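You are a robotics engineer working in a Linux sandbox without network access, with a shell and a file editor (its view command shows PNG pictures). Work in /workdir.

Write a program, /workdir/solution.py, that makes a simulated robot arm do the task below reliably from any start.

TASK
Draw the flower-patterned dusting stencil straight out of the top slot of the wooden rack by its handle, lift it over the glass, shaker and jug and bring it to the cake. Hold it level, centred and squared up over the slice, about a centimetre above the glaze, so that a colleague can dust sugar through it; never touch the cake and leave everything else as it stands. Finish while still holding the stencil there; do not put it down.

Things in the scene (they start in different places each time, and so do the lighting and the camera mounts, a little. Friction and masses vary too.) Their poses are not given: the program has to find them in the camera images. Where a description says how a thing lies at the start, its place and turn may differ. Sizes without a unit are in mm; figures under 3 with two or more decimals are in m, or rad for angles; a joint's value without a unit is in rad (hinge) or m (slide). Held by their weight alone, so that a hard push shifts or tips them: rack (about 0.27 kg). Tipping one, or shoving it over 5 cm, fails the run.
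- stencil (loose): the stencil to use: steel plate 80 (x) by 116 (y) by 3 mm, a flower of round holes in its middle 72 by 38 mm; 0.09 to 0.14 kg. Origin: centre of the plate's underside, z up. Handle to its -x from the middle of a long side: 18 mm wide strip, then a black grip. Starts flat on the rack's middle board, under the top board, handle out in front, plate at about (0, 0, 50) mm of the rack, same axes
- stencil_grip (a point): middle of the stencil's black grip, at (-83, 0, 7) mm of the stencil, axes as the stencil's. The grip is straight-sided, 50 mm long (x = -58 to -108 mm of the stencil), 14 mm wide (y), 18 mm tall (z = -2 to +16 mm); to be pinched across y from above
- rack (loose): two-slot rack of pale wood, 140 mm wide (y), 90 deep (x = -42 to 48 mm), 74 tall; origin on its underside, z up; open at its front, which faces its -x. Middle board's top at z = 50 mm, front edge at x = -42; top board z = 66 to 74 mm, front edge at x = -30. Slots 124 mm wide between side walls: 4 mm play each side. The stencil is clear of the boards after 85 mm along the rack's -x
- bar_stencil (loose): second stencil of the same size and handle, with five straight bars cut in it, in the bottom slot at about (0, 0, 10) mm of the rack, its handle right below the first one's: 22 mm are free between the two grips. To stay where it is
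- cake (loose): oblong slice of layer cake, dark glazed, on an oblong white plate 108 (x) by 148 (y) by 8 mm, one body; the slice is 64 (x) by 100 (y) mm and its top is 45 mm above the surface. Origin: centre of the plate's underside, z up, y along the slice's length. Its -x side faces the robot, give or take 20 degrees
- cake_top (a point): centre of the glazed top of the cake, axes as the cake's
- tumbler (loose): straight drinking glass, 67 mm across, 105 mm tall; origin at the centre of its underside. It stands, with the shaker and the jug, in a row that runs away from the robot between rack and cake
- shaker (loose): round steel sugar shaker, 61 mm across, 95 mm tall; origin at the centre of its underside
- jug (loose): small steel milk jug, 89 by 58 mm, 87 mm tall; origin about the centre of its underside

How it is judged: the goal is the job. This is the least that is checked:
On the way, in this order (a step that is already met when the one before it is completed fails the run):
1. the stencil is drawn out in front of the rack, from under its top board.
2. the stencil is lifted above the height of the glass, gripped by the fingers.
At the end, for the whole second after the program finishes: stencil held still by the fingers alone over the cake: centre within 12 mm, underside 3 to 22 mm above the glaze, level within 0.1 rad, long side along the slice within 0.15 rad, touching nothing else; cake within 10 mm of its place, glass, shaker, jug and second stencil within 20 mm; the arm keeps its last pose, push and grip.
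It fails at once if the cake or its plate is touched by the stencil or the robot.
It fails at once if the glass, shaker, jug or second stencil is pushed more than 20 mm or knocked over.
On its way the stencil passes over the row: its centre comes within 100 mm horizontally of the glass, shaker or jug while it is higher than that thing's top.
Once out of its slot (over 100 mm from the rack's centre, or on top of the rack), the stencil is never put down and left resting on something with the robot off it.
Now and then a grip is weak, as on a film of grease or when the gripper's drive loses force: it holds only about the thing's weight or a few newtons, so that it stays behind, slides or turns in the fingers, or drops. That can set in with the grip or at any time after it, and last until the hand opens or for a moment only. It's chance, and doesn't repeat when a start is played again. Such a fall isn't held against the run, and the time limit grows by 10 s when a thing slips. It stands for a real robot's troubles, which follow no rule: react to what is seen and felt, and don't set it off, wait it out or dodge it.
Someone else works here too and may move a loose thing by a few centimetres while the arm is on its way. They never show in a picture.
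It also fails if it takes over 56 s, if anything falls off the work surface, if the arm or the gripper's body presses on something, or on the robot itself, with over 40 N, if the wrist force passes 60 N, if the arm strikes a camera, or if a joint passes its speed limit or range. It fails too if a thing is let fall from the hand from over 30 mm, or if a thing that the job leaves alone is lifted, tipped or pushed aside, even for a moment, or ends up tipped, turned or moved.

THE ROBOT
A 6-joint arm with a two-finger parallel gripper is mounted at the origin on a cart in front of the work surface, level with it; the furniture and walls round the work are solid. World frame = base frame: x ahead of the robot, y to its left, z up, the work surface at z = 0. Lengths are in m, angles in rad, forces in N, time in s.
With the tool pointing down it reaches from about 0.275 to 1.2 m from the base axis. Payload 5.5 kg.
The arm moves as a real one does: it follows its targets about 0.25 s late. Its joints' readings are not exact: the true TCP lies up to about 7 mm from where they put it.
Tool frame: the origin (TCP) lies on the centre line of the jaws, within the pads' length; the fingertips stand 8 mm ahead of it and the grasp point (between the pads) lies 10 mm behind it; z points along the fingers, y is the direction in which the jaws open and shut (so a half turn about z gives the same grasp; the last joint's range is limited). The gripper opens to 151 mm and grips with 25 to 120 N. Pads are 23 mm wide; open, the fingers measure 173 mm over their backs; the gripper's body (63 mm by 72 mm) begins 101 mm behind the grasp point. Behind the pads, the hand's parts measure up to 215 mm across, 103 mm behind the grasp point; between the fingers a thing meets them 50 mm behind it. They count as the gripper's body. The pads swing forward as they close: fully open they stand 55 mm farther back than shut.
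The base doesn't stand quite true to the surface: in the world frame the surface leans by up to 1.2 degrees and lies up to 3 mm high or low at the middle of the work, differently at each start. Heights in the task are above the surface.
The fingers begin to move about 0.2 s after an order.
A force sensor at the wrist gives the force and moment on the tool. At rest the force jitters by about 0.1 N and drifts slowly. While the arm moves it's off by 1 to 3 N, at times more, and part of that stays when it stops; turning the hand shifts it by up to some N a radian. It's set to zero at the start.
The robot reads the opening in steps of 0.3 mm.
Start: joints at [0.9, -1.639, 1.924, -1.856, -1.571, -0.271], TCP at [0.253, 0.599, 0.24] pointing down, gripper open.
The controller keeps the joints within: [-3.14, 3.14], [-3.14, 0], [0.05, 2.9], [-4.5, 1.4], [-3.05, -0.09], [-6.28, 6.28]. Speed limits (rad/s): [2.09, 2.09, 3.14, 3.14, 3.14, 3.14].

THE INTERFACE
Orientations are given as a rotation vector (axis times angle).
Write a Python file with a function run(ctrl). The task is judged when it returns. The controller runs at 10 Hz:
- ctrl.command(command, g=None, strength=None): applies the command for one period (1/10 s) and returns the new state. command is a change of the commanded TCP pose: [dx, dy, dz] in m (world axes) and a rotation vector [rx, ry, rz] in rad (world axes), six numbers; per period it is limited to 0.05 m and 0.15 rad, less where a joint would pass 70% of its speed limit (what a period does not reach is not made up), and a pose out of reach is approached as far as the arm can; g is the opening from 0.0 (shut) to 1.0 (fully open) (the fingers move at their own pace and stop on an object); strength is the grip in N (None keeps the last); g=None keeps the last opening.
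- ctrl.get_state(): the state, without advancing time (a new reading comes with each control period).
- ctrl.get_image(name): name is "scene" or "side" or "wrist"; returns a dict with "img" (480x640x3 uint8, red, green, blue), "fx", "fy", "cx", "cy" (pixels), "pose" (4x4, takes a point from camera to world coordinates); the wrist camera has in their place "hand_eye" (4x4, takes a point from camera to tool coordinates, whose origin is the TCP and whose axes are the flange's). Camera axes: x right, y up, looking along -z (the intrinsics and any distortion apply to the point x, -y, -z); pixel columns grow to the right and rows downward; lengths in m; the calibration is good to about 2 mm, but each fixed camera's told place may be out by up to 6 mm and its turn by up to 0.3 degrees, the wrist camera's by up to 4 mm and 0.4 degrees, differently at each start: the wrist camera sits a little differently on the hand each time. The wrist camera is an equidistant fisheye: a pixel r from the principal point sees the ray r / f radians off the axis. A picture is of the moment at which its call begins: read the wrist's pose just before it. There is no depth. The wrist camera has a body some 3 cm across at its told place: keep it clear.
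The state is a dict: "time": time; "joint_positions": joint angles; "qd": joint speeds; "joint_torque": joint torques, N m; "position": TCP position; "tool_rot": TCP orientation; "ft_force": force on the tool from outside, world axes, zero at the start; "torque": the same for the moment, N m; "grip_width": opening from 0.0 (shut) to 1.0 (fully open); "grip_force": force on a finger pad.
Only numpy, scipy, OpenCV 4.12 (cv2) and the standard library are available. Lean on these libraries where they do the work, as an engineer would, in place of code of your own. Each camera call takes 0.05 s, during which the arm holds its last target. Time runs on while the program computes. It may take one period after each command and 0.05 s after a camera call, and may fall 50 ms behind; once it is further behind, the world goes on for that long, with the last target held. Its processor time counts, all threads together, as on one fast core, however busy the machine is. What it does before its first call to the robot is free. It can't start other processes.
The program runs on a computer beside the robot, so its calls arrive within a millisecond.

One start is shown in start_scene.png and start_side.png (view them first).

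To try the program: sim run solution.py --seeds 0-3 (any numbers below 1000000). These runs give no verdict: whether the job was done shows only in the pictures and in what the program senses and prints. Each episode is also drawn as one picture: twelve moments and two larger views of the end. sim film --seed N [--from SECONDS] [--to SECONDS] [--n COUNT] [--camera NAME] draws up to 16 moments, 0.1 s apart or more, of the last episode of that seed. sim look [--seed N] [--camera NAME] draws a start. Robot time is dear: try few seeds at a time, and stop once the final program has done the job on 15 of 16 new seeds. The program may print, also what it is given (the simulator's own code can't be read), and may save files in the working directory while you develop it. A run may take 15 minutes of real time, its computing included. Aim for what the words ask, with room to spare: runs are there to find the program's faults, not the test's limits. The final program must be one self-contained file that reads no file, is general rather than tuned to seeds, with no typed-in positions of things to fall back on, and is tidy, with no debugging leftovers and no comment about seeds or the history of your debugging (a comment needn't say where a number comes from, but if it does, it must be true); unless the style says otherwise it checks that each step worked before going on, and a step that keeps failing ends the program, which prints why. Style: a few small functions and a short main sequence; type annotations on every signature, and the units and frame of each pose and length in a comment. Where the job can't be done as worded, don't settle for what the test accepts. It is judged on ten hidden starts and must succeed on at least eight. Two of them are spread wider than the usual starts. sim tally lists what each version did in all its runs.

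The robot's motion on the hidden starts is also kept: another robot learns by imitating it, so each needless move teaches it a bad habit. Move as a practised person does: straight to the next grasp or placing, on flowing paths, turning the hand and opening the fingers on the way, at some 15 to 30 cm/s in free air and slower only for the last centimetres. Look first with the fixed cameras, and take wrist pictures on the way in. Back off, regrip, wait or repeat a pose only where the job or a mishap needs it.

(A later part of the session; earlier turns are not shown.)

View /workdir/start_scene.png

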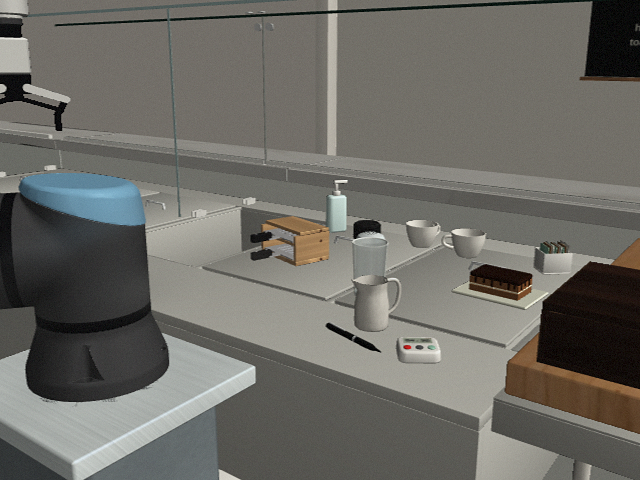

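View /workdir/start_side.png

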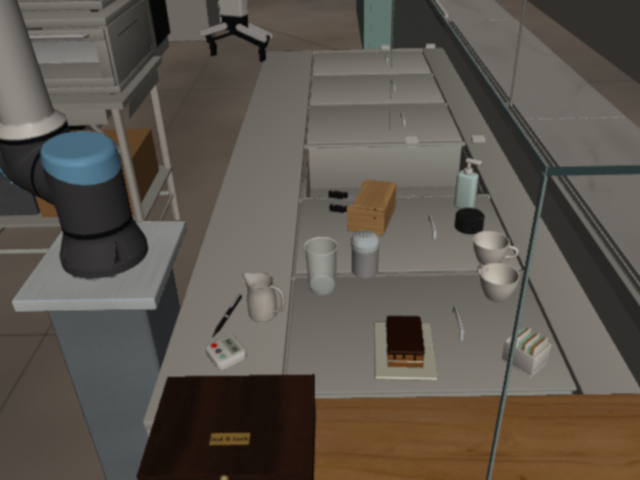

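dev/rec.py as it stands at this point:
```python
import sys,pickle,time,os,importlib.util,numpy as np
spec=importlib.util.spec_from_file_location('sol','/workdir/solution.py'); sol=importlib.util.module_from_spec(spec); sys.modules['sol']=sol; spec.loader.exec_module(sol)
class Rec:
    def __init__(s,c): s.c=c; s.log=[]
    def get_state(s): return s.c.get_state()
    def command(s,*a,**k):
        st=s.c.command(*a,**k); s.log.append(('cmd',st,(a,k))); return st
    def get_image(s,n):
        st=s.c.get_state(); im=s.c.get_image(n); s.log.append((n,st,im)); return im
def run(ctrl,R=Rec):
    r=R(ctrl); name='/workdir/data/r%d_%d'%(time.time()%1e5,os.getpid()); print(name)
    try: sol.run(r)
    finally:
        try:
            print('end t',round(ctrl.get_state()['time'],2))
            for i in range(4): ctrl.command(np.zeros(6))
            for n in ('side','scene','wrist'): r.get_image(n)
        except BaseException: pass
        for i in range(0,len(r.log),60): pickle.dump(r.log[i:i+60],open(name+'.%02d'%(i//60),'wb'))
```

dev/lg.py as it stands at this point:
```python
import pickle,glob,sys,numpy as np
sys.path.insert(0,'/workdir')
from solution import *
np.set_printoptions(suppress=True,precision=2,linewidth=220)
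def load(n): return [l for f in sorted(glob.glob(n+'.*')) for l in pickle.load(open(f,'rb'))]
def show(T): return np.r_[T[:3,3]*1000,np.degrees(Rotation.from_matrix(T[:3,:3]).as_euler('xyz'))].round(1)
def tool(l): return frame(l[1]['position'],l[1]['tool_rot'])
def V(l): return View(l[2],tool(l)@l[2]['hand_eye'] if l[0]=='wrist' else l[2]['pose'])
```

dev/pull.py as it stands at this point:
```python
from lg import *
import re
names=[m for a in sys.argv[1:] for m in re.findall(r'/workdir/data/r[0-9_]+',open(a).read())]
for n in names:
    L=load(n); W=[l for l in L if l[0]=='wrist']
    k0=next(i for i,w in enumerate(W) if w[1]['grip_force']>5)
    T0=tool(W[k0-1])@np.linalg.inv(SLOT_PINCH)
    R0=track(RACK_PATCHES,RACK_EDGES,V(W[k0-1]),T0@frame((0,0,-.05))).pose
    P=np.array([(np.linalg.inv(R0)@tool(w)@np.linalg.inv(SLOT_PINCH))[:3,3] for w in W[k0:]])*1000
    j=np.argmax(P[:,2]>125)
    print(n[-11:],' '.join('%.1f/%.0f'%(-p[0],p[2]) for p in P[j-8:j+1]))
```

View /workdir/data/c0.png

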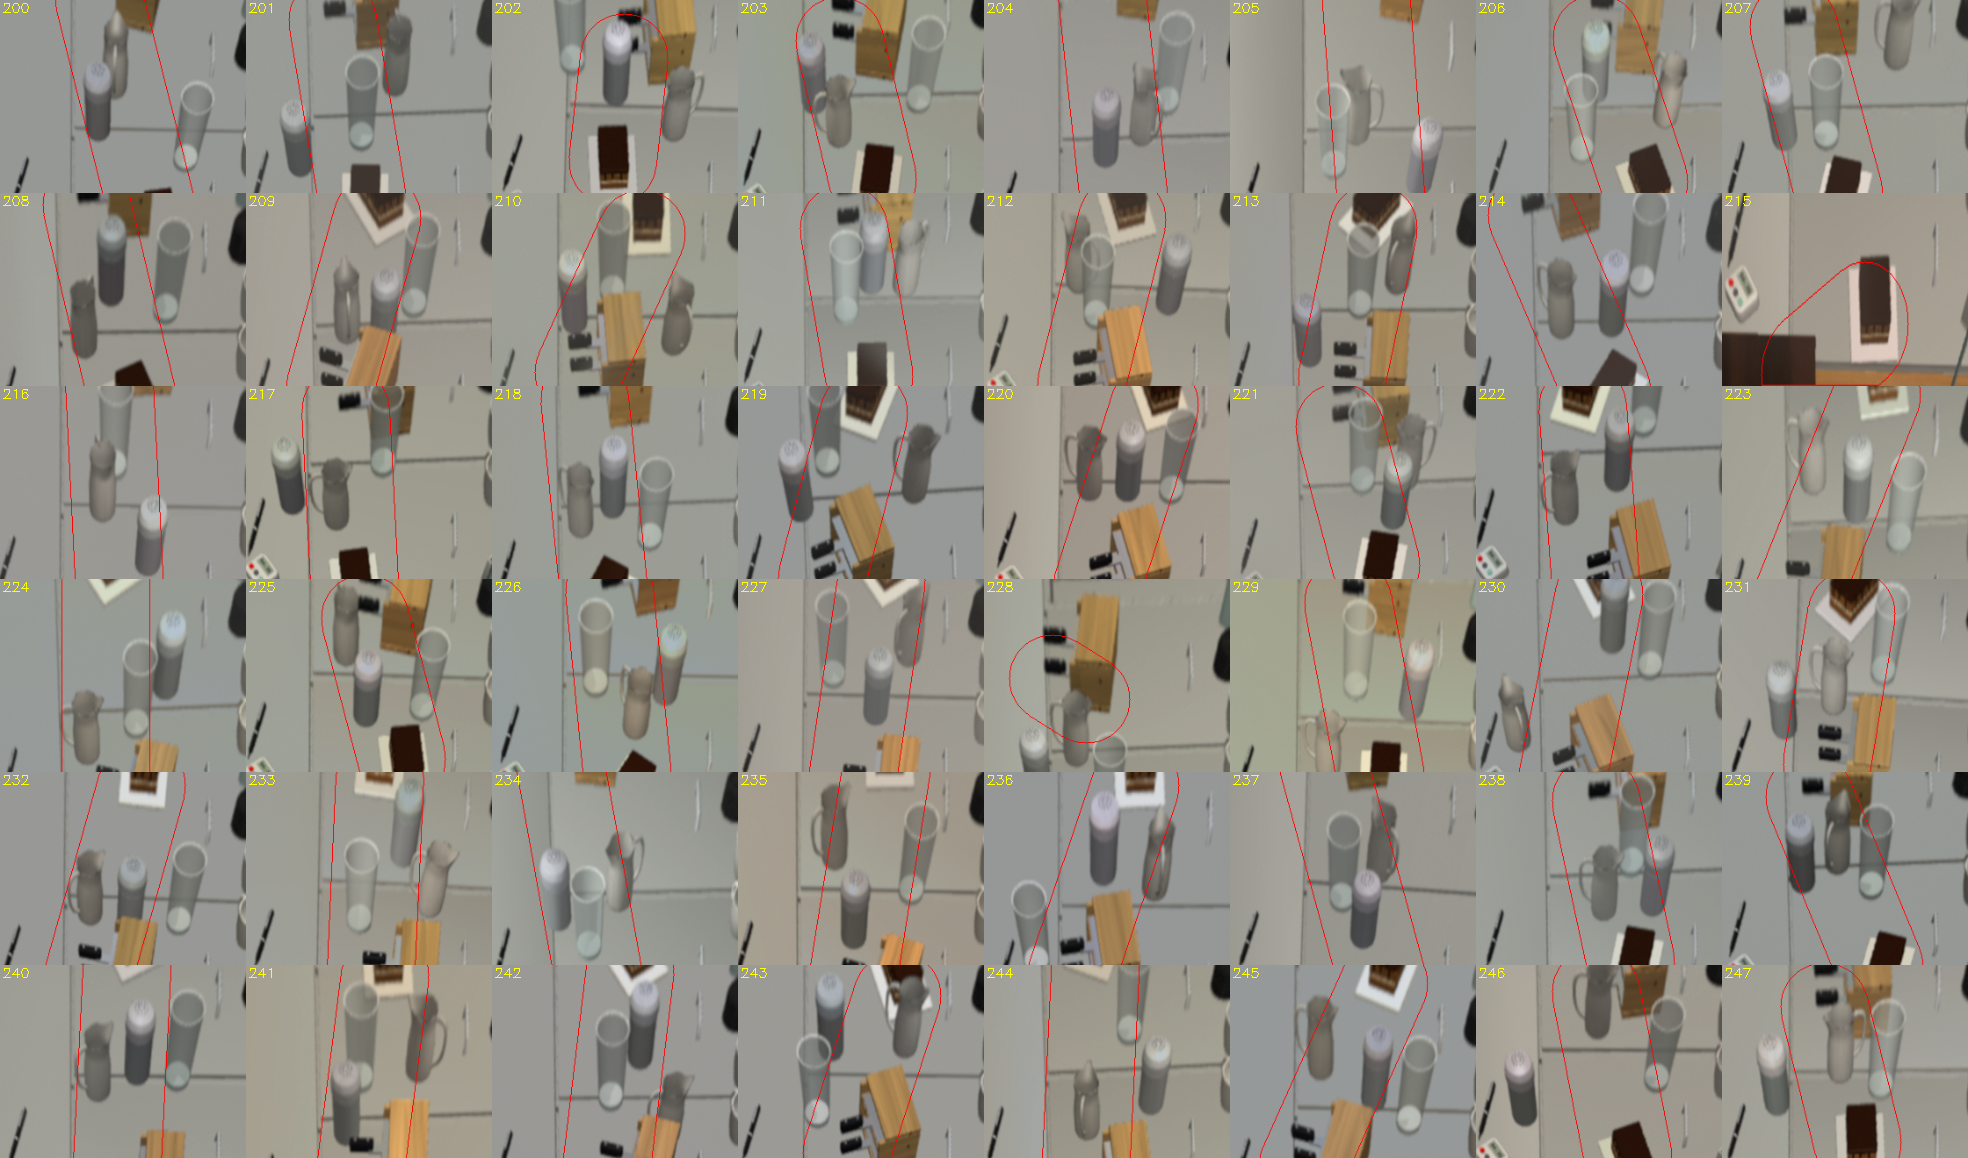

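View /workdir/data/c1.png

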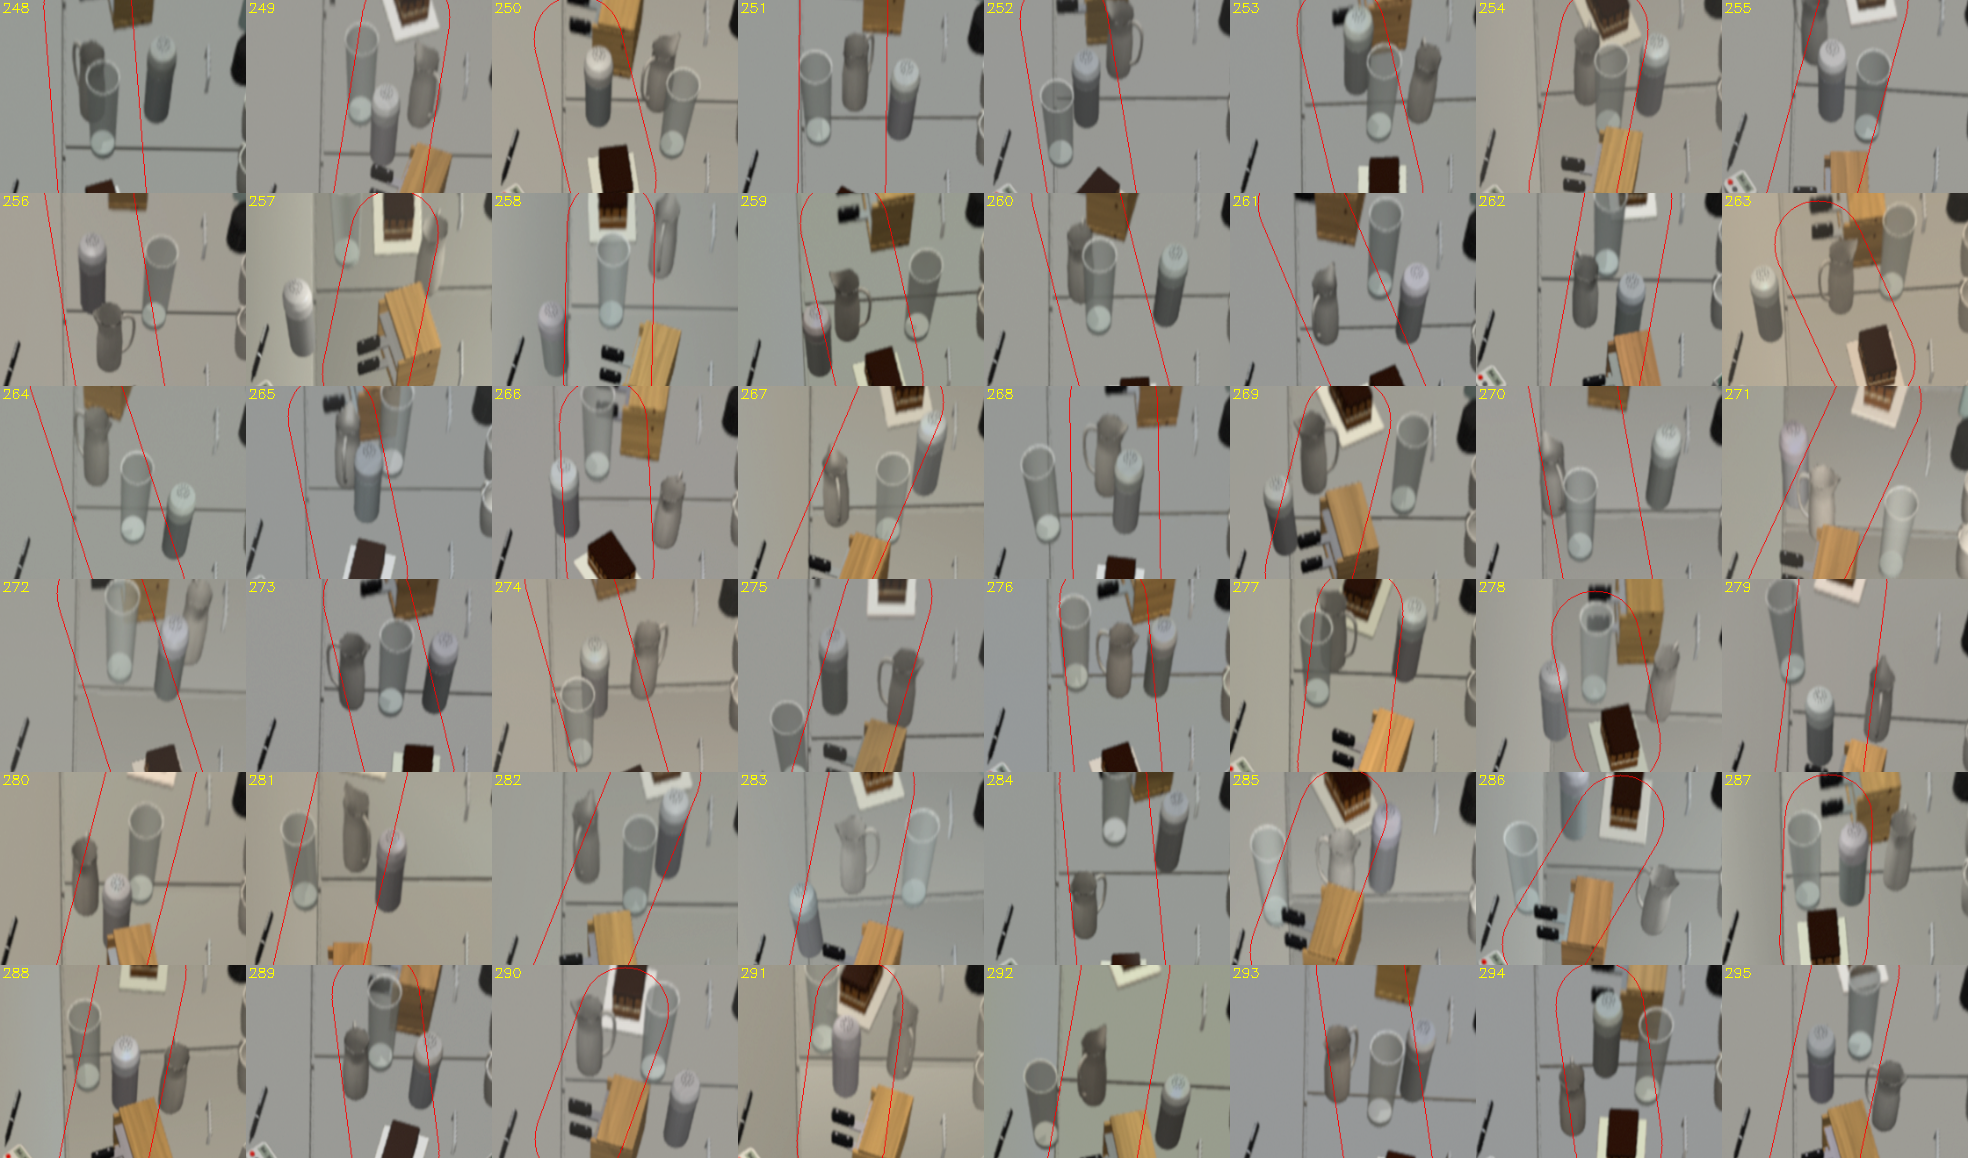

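```bash
cd /workdir && md5sum solution.py && rm -f data/r2*; rm -f data/r[0-9]*_33*; sim run dev/rec.py --seeds 108-115 > data/e.txt 2>&1; grep -v "drawn\|printed\|/data/r" data/e.txt | sed 's/(forces.*limit)//'; python3 dev/sum.py data/e.txt; python3 dev/pull.py data/e.txt
```

View /workdir/data/z1.png

View /workdir/data/z.png

```text
246e54d672ad04bf8f933207db2afe8b  solution.py
seed 108: ran (11.88 s, 0.18 s of it while the program computed)
  peaks : {'wrist_N': 4.49, 'joint_speed': 0.41}
    Holding the stencil over the cake.
    end t 10.03
seed 109: ran (13.09 s, 0.19 s of it while the program computed)
  peaks : {'wrist_N': 2.5, 'joint_speed': 0.31}
    Holding the stencil over the cake.
    end t 11.24
seed 110: ran (13.25 s, 0.2 s of it while the program computed)
  peaks : {'wrist_N': 4.31, 'joint_speed': 0.33}
    Holding the stencil over the cake.
    end t 11.35
seed 111: ran (12.3 s, 0.15 s of it while the program computed)
  peaks : {'wrist_N': 4.29, 'joint_speed': 0.32}
    Holding the stencil over the cake.
    end t 10.45
seed 112: ran (12.27 s, 0.12 s of it while the program computed)
  peaks : {'wrist_N': 2.81, 'joint_speed': 0.24}
    Something stands close to the cake; holding the stencil slightly aside to keep off it.
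    Holding the stencil over the cake.
    end t 10.42
seed 113: ran (11.97 s, 0.12 s of it while the program computed)
  peaks : {'wrist_N': 2.83, 'joint_speed': 0.3}
    Holding the stencil over the cake.
    end t 10.12
seed 114: ran (13.32 s, 0.12 s of it while the program computed)
  peaks : {'wrist_N': 4.1, 'joint_speed': 0.33}
    Holding the stencil over the cake.
    end t 11.47
seed 115: ran (14.8 s, 0.1 s of it while the program computed)
  peaks : {'wrist_N': 2.62, 'joint_speed': 0.34}
    Holding the stencil over the cake.
    end t 12.95
8 run
r26467_7187 wrist rim: [-1.   1.  11.1  0.1  0.  -0.1] 0.25/0.25 | scene gap 9.7 (0.79 0.65) | rack moved 0.9 (0.49) minF 60.0
r26467_7188 wrist rim: [-1.1  0.7 11.   0.2  0.  -0.1] 0.31/0.31 | scene gap 8.4 (0.65 0.74) | rack moved 0.9 (0.48) minF 62.0
r26467_7186 wrist rim: [-1.8 -0.5 10.6 -0.  -0.2  0. ] 0.31/0.31 | scene gap 8.1 (0.66 0.79) | rack moved 1.8 (0.26) minF 61.0
r26467_7190 wrist rim: [ 1.   0.6 11.6  0.1  0.2  0. ] 0.43/0.44 | scene gap 9.3 (0.71 0.60) | rack moved 6.7 (0.51) minF 61.0
r26521_7218 wrist rim: [ 0.  -0.9 10.3 -0.   0.   1.4] 0.34/0.34 | scene gap 11.0 (0.67 0.70) | rack moved 6.5 (0.51) minF 62.0
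r26528_7226 wrist rim: [-0.6  0.9 11.1  0.   0.1 -0.1] 0.22/0.22 | scene gap 13.3 (0.68 0.59) | rack moved 1.0 (0.48) minF 61.0
r26529_7229 wrist rim: [-1.1  0.  10.8  0.2  0.5 -0.1] 0.29/0.29 | scene gap 10.4 (0.66 0.72) | rack moved 5.9 (0.51) minF 60.0
r26528_7232 wrist rim: [-0.4 -0.3 10.9 -0.1 -0.3  0. ] 0.31/0.31 | scene gap 10.2 (0.70 0.88) | rack moved 0.7 (0.49) minF 62.0
r26467_7187 39.2/56 52.3/56 65.2/56 76.3/56 84.0/56 87.4/64 87.9/83 87.8/106 86.5/126
r26467_7188 51.9/56 64.8/56 76.1/56 83.8/56 87.3/64 88.1/83 88.1/104 86.9/122 83.8/136
r26467_7186 39.7/56 52.7/56 65.4/56 76.4/56 83.9/56 87.3/64 88.1/83 88.0/106 85.3/126
r26467_7190 40.5/56 53.3/56 65.8/56 76.7/56 84.1/56 87.4/64 88.1/83 88.0/106 86.3/126
r26521_7218 39.0/56 52.2/56 65.1/56 76.2/56 84.0/56 87.4/64 88.1/83 87.8/106 85.5/127
r26528_7226 52.4/56 65.1/56 76.3/56 84.0/56 87.4/64 88.1/83 88.1/105 88.3/125 88.5/139
r26529_7229 40.5/56 53.4/56 65.8/56 76.6/56 84.0/56 87.3/64 88.2/83 88.1/106 85.3/126
r26528_7232 39.9/56 52.8/56 65.4/56 76.4/56 83.9/56 87.3/64 88.4/83 88.5/107 86.7/127
```

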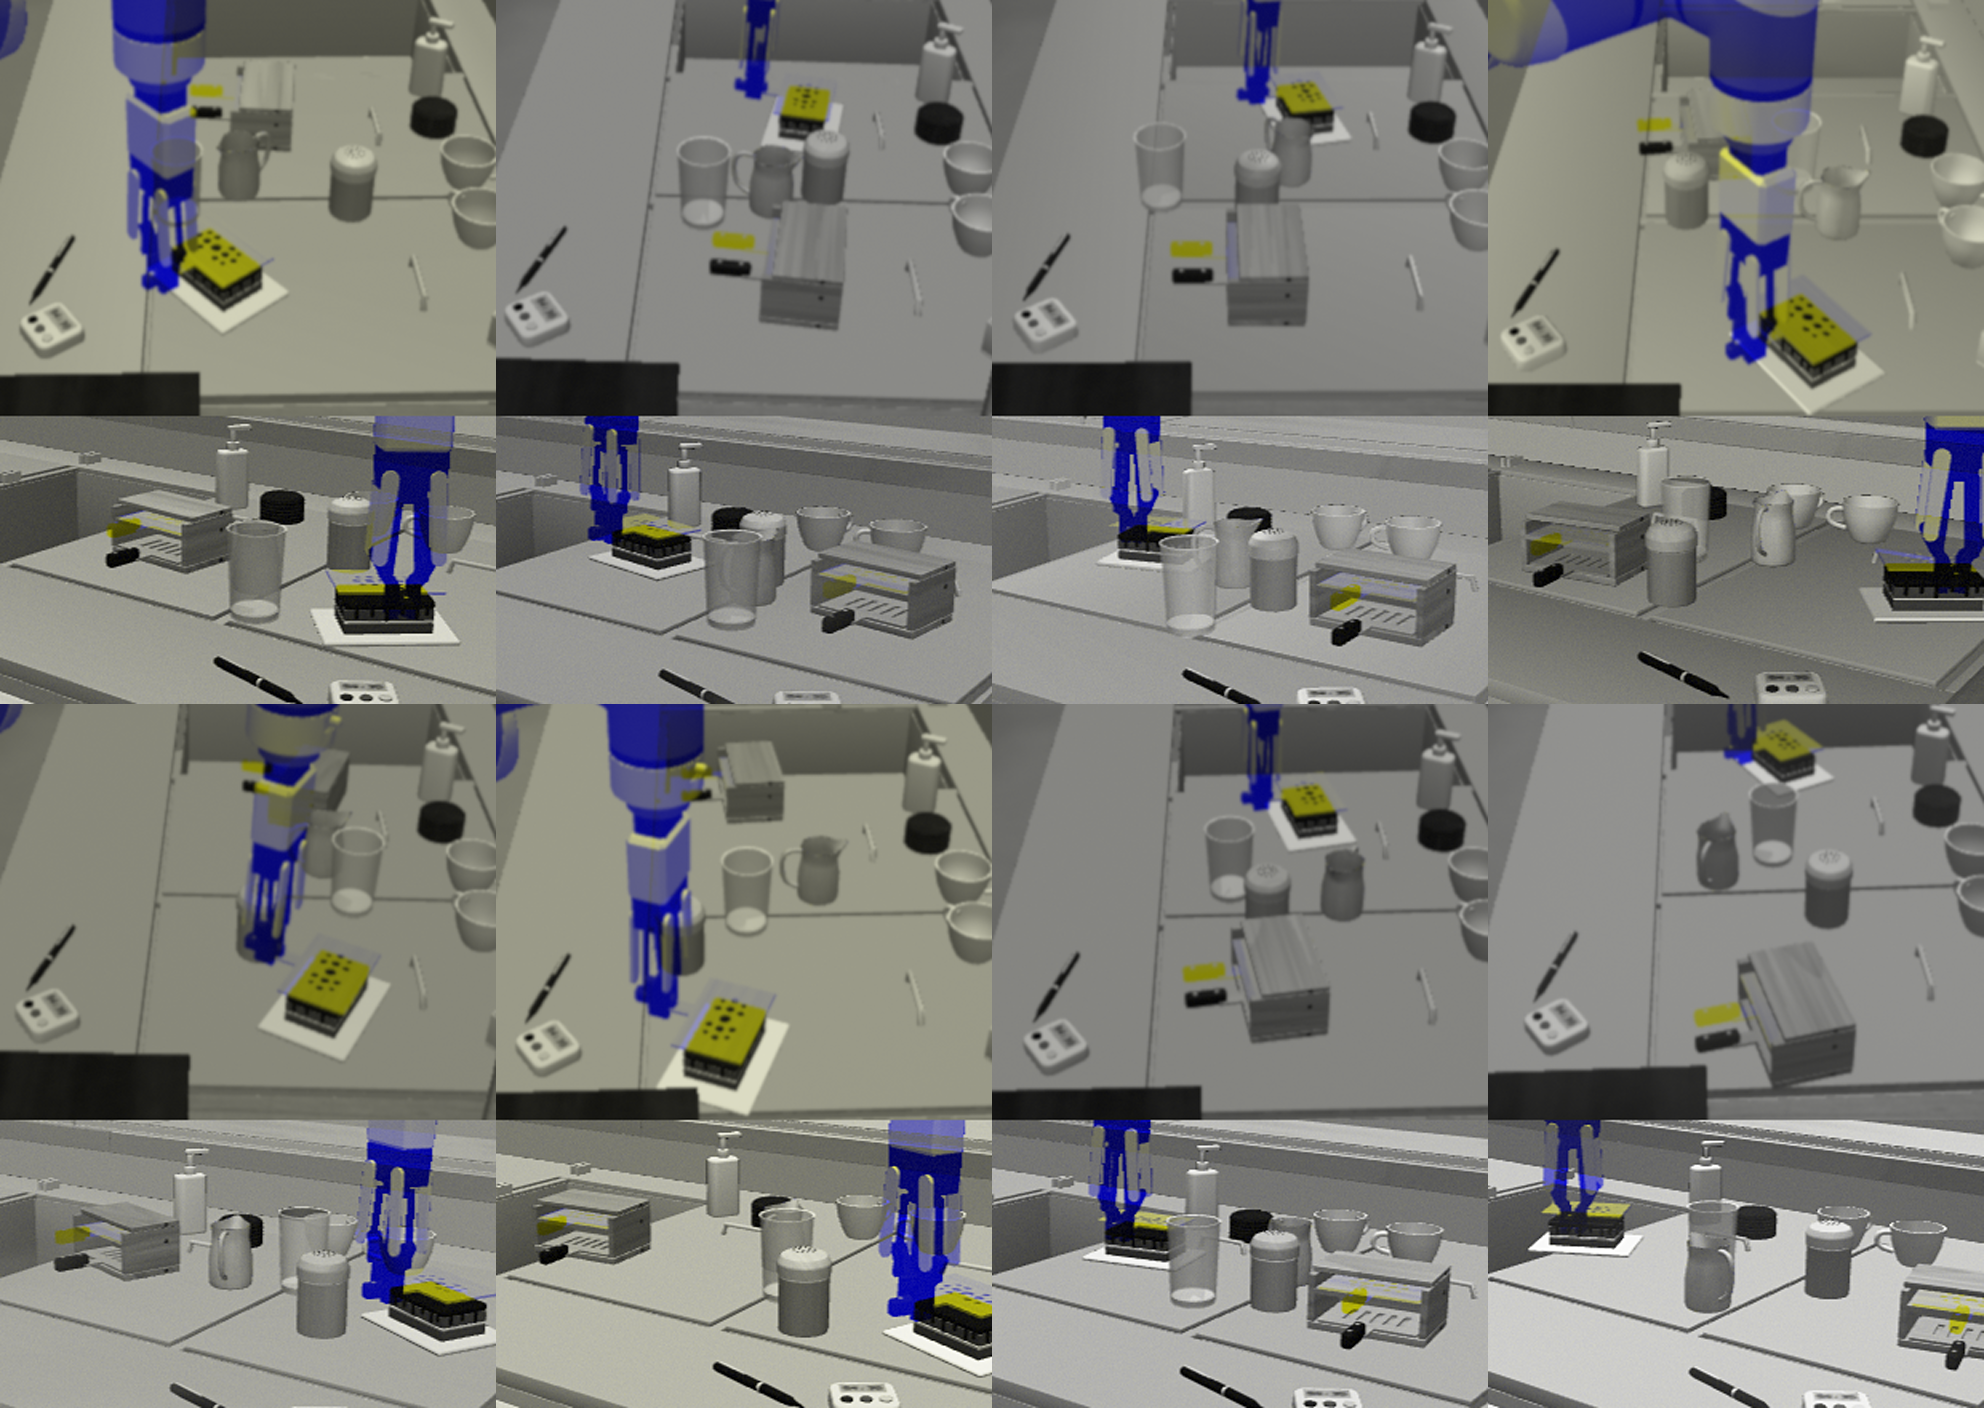

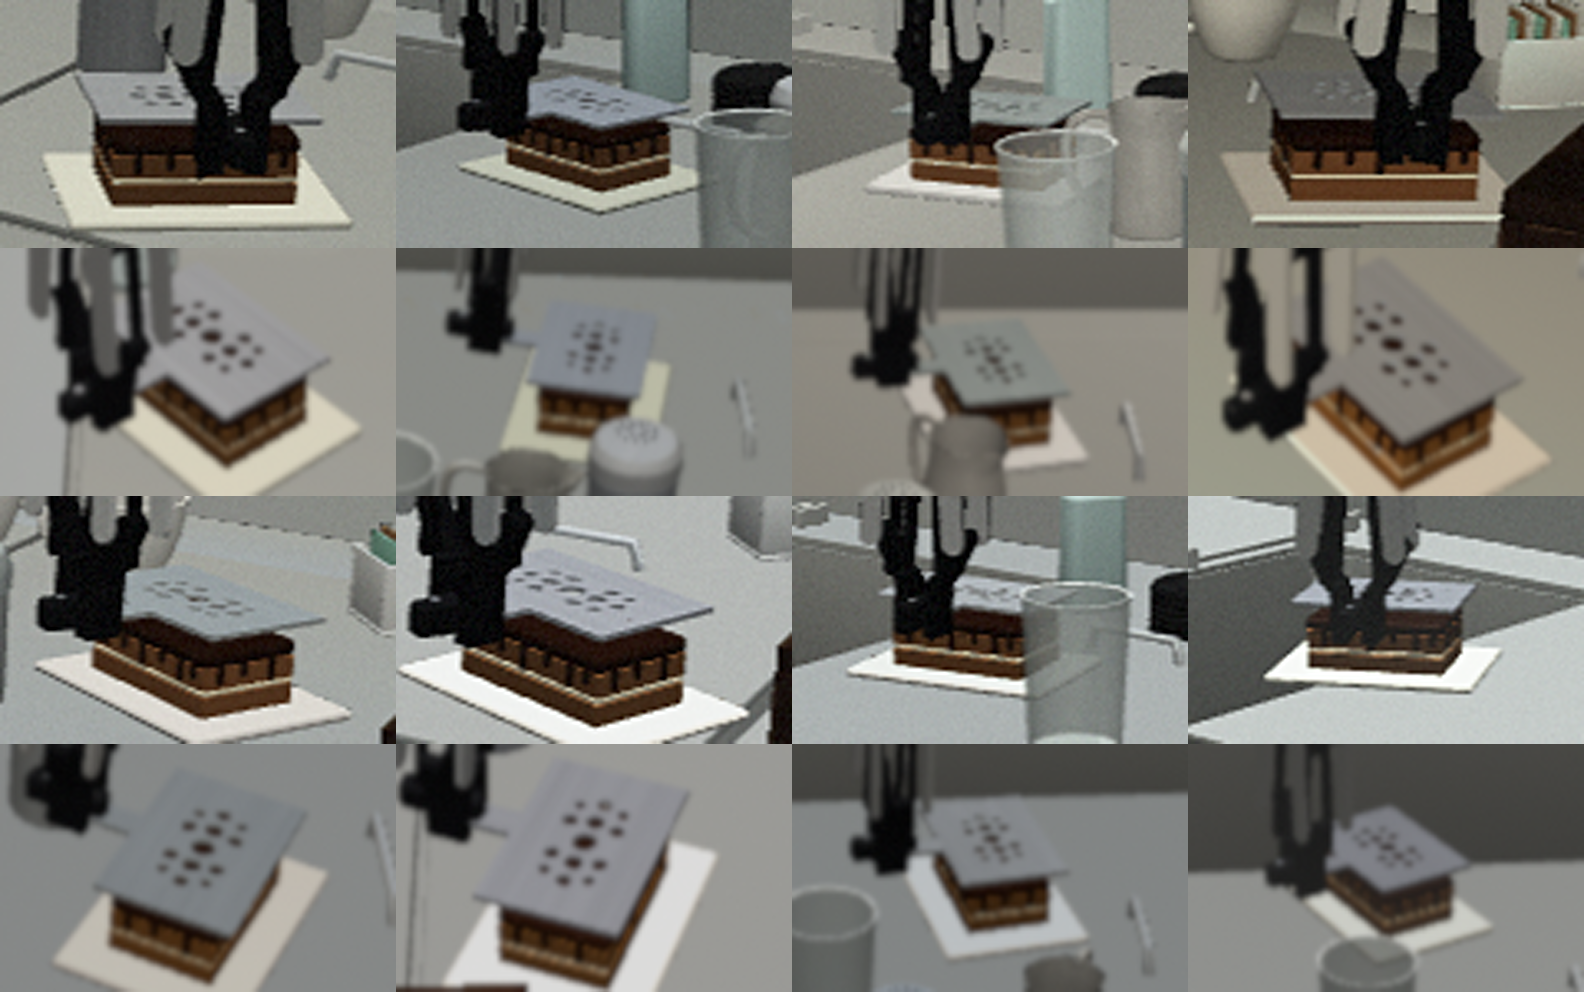

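```bash
cd /workdir && cat > dev/rk.py <<'E'
from lg import *
import re
for n in [m for a in sys.argv[1:] for m in re.findall(r'/workdir/data/r[0-9_]+',open(a).read())]:
    L=load(n); W=[l for l in L if l[0]=='wrist']
    k0=next(i for i,w in enumerate(W) if w[1]['grip_force']>5)
    R0=track(RACK_PATCHES,RACK_EDGES,V(W[k0-1]),tool(W[k0-1])@np.linalg.inv(SLOT_PINCH)@frame((0,0,-.05))).pose; o=[]
    for name in('scene','side'):
        a,b=[V([l for l in L if l[0]==name][i]) for i in(0,-1)]
        m=cv2.fillConvexPoly(np.zeros((480,640),np.uint8),cv2.convexHull(a.project(apply(R0,grid([-.045,.05],[-.072,.072],[0,.076]))).astype(np.int32)),1)
        g=[v.image[...,0].copy() for v in(a,b)]; p=cv2.goodFeaturesToTrack(g[0],40,.02,4,mask=m)
        q,st,err=cv2.calcOpticalFlowPyrLK(g[0],g[1],p,None,winSize=(9,9),maxLevel=1); d=np.linalg.norm(np.median((q-p)[:,0],0))
        o.append(d*np.linalg.norm(a.pose[:3,3]-R0[:3,3])/a.focal*1e3)
    print(n[-4:],'rack shift in fixed cameras, mm: %.2f %.2f'%tuple(o))
E
python3 dev/rk.py data/e.txt; sim run dev/rec.py --seeds 116-123 > data/f.txt 2>&1; grep -v "drawn\|printed\|/data/r" data/f.txt | sed 's/(forces.*limit)//'; python3 dev/sum.py data/f.txt; python3 dev/rk.py data/f.txt; python3 dev/pull.py data/f.txt
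```

View /workdir/data/z1.png

View /workdir/data/z.png

```text
7187 rack shift in fixed cameras, mm: 0.08 1.27
7188 rack shift in fixed cameras, mm: 0.05 0.14
7186 rack shift in fixed cameras, mm: 0.02 0.25
7190 rack shift in fixed cameras, mm: 0.08 3.82
7218 rack shift in fixed cameras, mm: 0.17 2.45
7226 rack shift in fixed cameras, mm: 0.13 1.56
7229 rack shift in fixed cameras, mm: 0.06 0.15
7232 rack shift in fixed cameras, mm: 0.06 0.23
seed 116: ran (11.75 s, 0.2 s of it while the program computed)
  peaks : {'wrist_N': 2.95, 'joint_speed': 0.28}
    Holding the stencil over the cake.
    end t 9.9
seed 117: ran (15.53 s, 0.23 s of it while the program computed)
  peaks : {'wrist_N': 9.82, 'joint_speed': 0.29}
    The stencil slips in the rack; gripping it again.
    Holding the stencil over the cake.
    end t 13.63
seed 118: ran (19.25 s, 0.2 s of it while the program computed)
  peaks : {'wrist_N': 2.93, 'joint_speed': 0.33}
    The stencil slips in the rack; gripping it again.
    The stencil slips in the rack; gripping it again.
    The stencil slips in the rack; gripping it again.
    Holding the stencil over the cake.
    end t 17.32
seed 119: ran (12.17 s, 0.17 s of it while the program computed)
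  peaks : {'wrist_N': 4.19, 'joint_speed': 0.26}
    Holding the stencil over the cake.
    end t 10.32
seed 120: ran (11.78 s, 0.08 s of it while the program computed)
  peaks : {'wrist_N': 2.52, 'joint_speed': 0.25}
    Holding the stencil over the cake.
    end t 9.93
seed 121: ran (11.67 s, 0.12 s of it while the program computed)
  peaks : {'wrist_N': 2.78, 'joint_speed': 0.26}
    Holding the stencil over the cake.
    end t 9.82
seed 122: ran (12.14 s, 0.14 s of it while the program computed)
  peaks : {'wrist_N': 4.15, 'joint_speed': 0.26}
    Holding the stencil over the cake.
    end t 10.29
seed 123: ran (13.32 s, 0.12 s of it while the program computed)
  peaks : {'wrist_N': 2.89, 'joint_speed': 0.31}
    Holding the stencil over the cake.
    end t 11.47
8 run
r26639_7363 wrist rim: [-1.6  0.3 10.8  0.   0.2 -0.1] 0.23/0.23 | scene gap 11.6 (0.64 0.73) | rack moved 1.8 (0.47) minF 61.0
r26639_7366 wrist rim: [-0.1 -0.9 10.8 -0.2  0.2  0. ] 0.31/0.31 | scene gap 8.5 (0.59 0.50) | rack moved 1.0 (0.48) minF 0.0
r26639_7361 wrist rim: [-0.5 -0.1 10.9  0.1 -0.   0. ] 0.30/0.31 | scene gap 8.5 (0.73 0.87) | rack moved 1.2 (0.49) minF 0.0
r26639_7365 wrist rim: [-1.  -0.3 10.7  0.   0.1 -0.3] 0.31/0.31 | scene gap 10.9 (0.64 0.78) | rack moved 2.6 (0.25) minF 60.0
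r26718_7403 wrist rim: [-1.1  0.2 10.9  0.3  0.4 -0.1] 0.24/0.24 | scene gap 10.9 (0.64 0.54) | rack moved 2.2 (0.41) minF 61.0
r26728_7413 wrist rim: [-0.  -0.7 10.8  0.1  0.1  0.2] 0.31/0.31 | scene gap 10.0 (0.77 0.50) | rack moved 0.8 (0.49) minF 63.0
r26735_7421 wrist rim: [-1.1  1.  11.   0.1  0.2 -0.1] 0.28/0.28 | scene gap 12.5 (0.65 0.65) | rack moved 0.9 (0.49) minF 60.0
r26744_7429 wrist rim: [ 0.  -0.2  9.9 -0.   0.   0.1] 0.37/0.37 | scene gap 8.6 (0.67 0.87) | rack moved 1.1 (0.48) minF 67.0
7363 rack shift in fixed cameras, mm: 0.15 1.79
7366 rack shift in fixed cameras, mm: 0.43 0.98
7361 rack shift in fixed cameras, mm: 0.19 0.28
7365 rack shift in fixed cameras, mm: 0.23 7.96
7403 rack shift in fixed cameras, mm: 0.09 2.23
7413 rack shift in fixed cameras, mm: 0.12 8.52
7421 rack shift in fixed cameras, mm: 0.22 0.76
7429 rack shift in fixed cameras, mm: 0.04 0.05
r26639_7363 39.5/56 52.6/56 65.3/56 76.4/56 83.9/56 87.3/64 88.0/83 88.0/106 88.6/126
r26639_7366 39.2/56 52.3/56 65.1/56 76.2/56 83.9/56 87.4/64 88.1/83 88.0/106 87.4/126
r26639_7361 39.2/56 52.4/56 65.1/56 76.2/56 83.9/56 87.4/64 88.3/83 88.3/107 88.5/128
r26639_7365 52.0/56 64.8/56 76.1/56 83.9/56 87.3/64 88.2/83 88.0/106 85.8/125 79.7/140
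r26718_7403 39.3/56 52.4/56 65.1/56 76.2/56 83.9/56 87.4/64 88.2/83 88.2/107 88.3/129
r26728_7413 40.8/56 53.6/56 66.0/56 76.7/56 84.1/56 87.5/64 88.1/83 88.0/106 86.8/125
r26735_7421 38.8/56 52.1/56 64.9/56 76.2/56 84.0/56 87.4/64 88.1/83 87.9/107 86.8/127
r26744_7429 39.1/56 52.3/56 65.1/56 76.2/56 83.9/56 87.4/64 88.3/83 88.4/106 88.5/126
```

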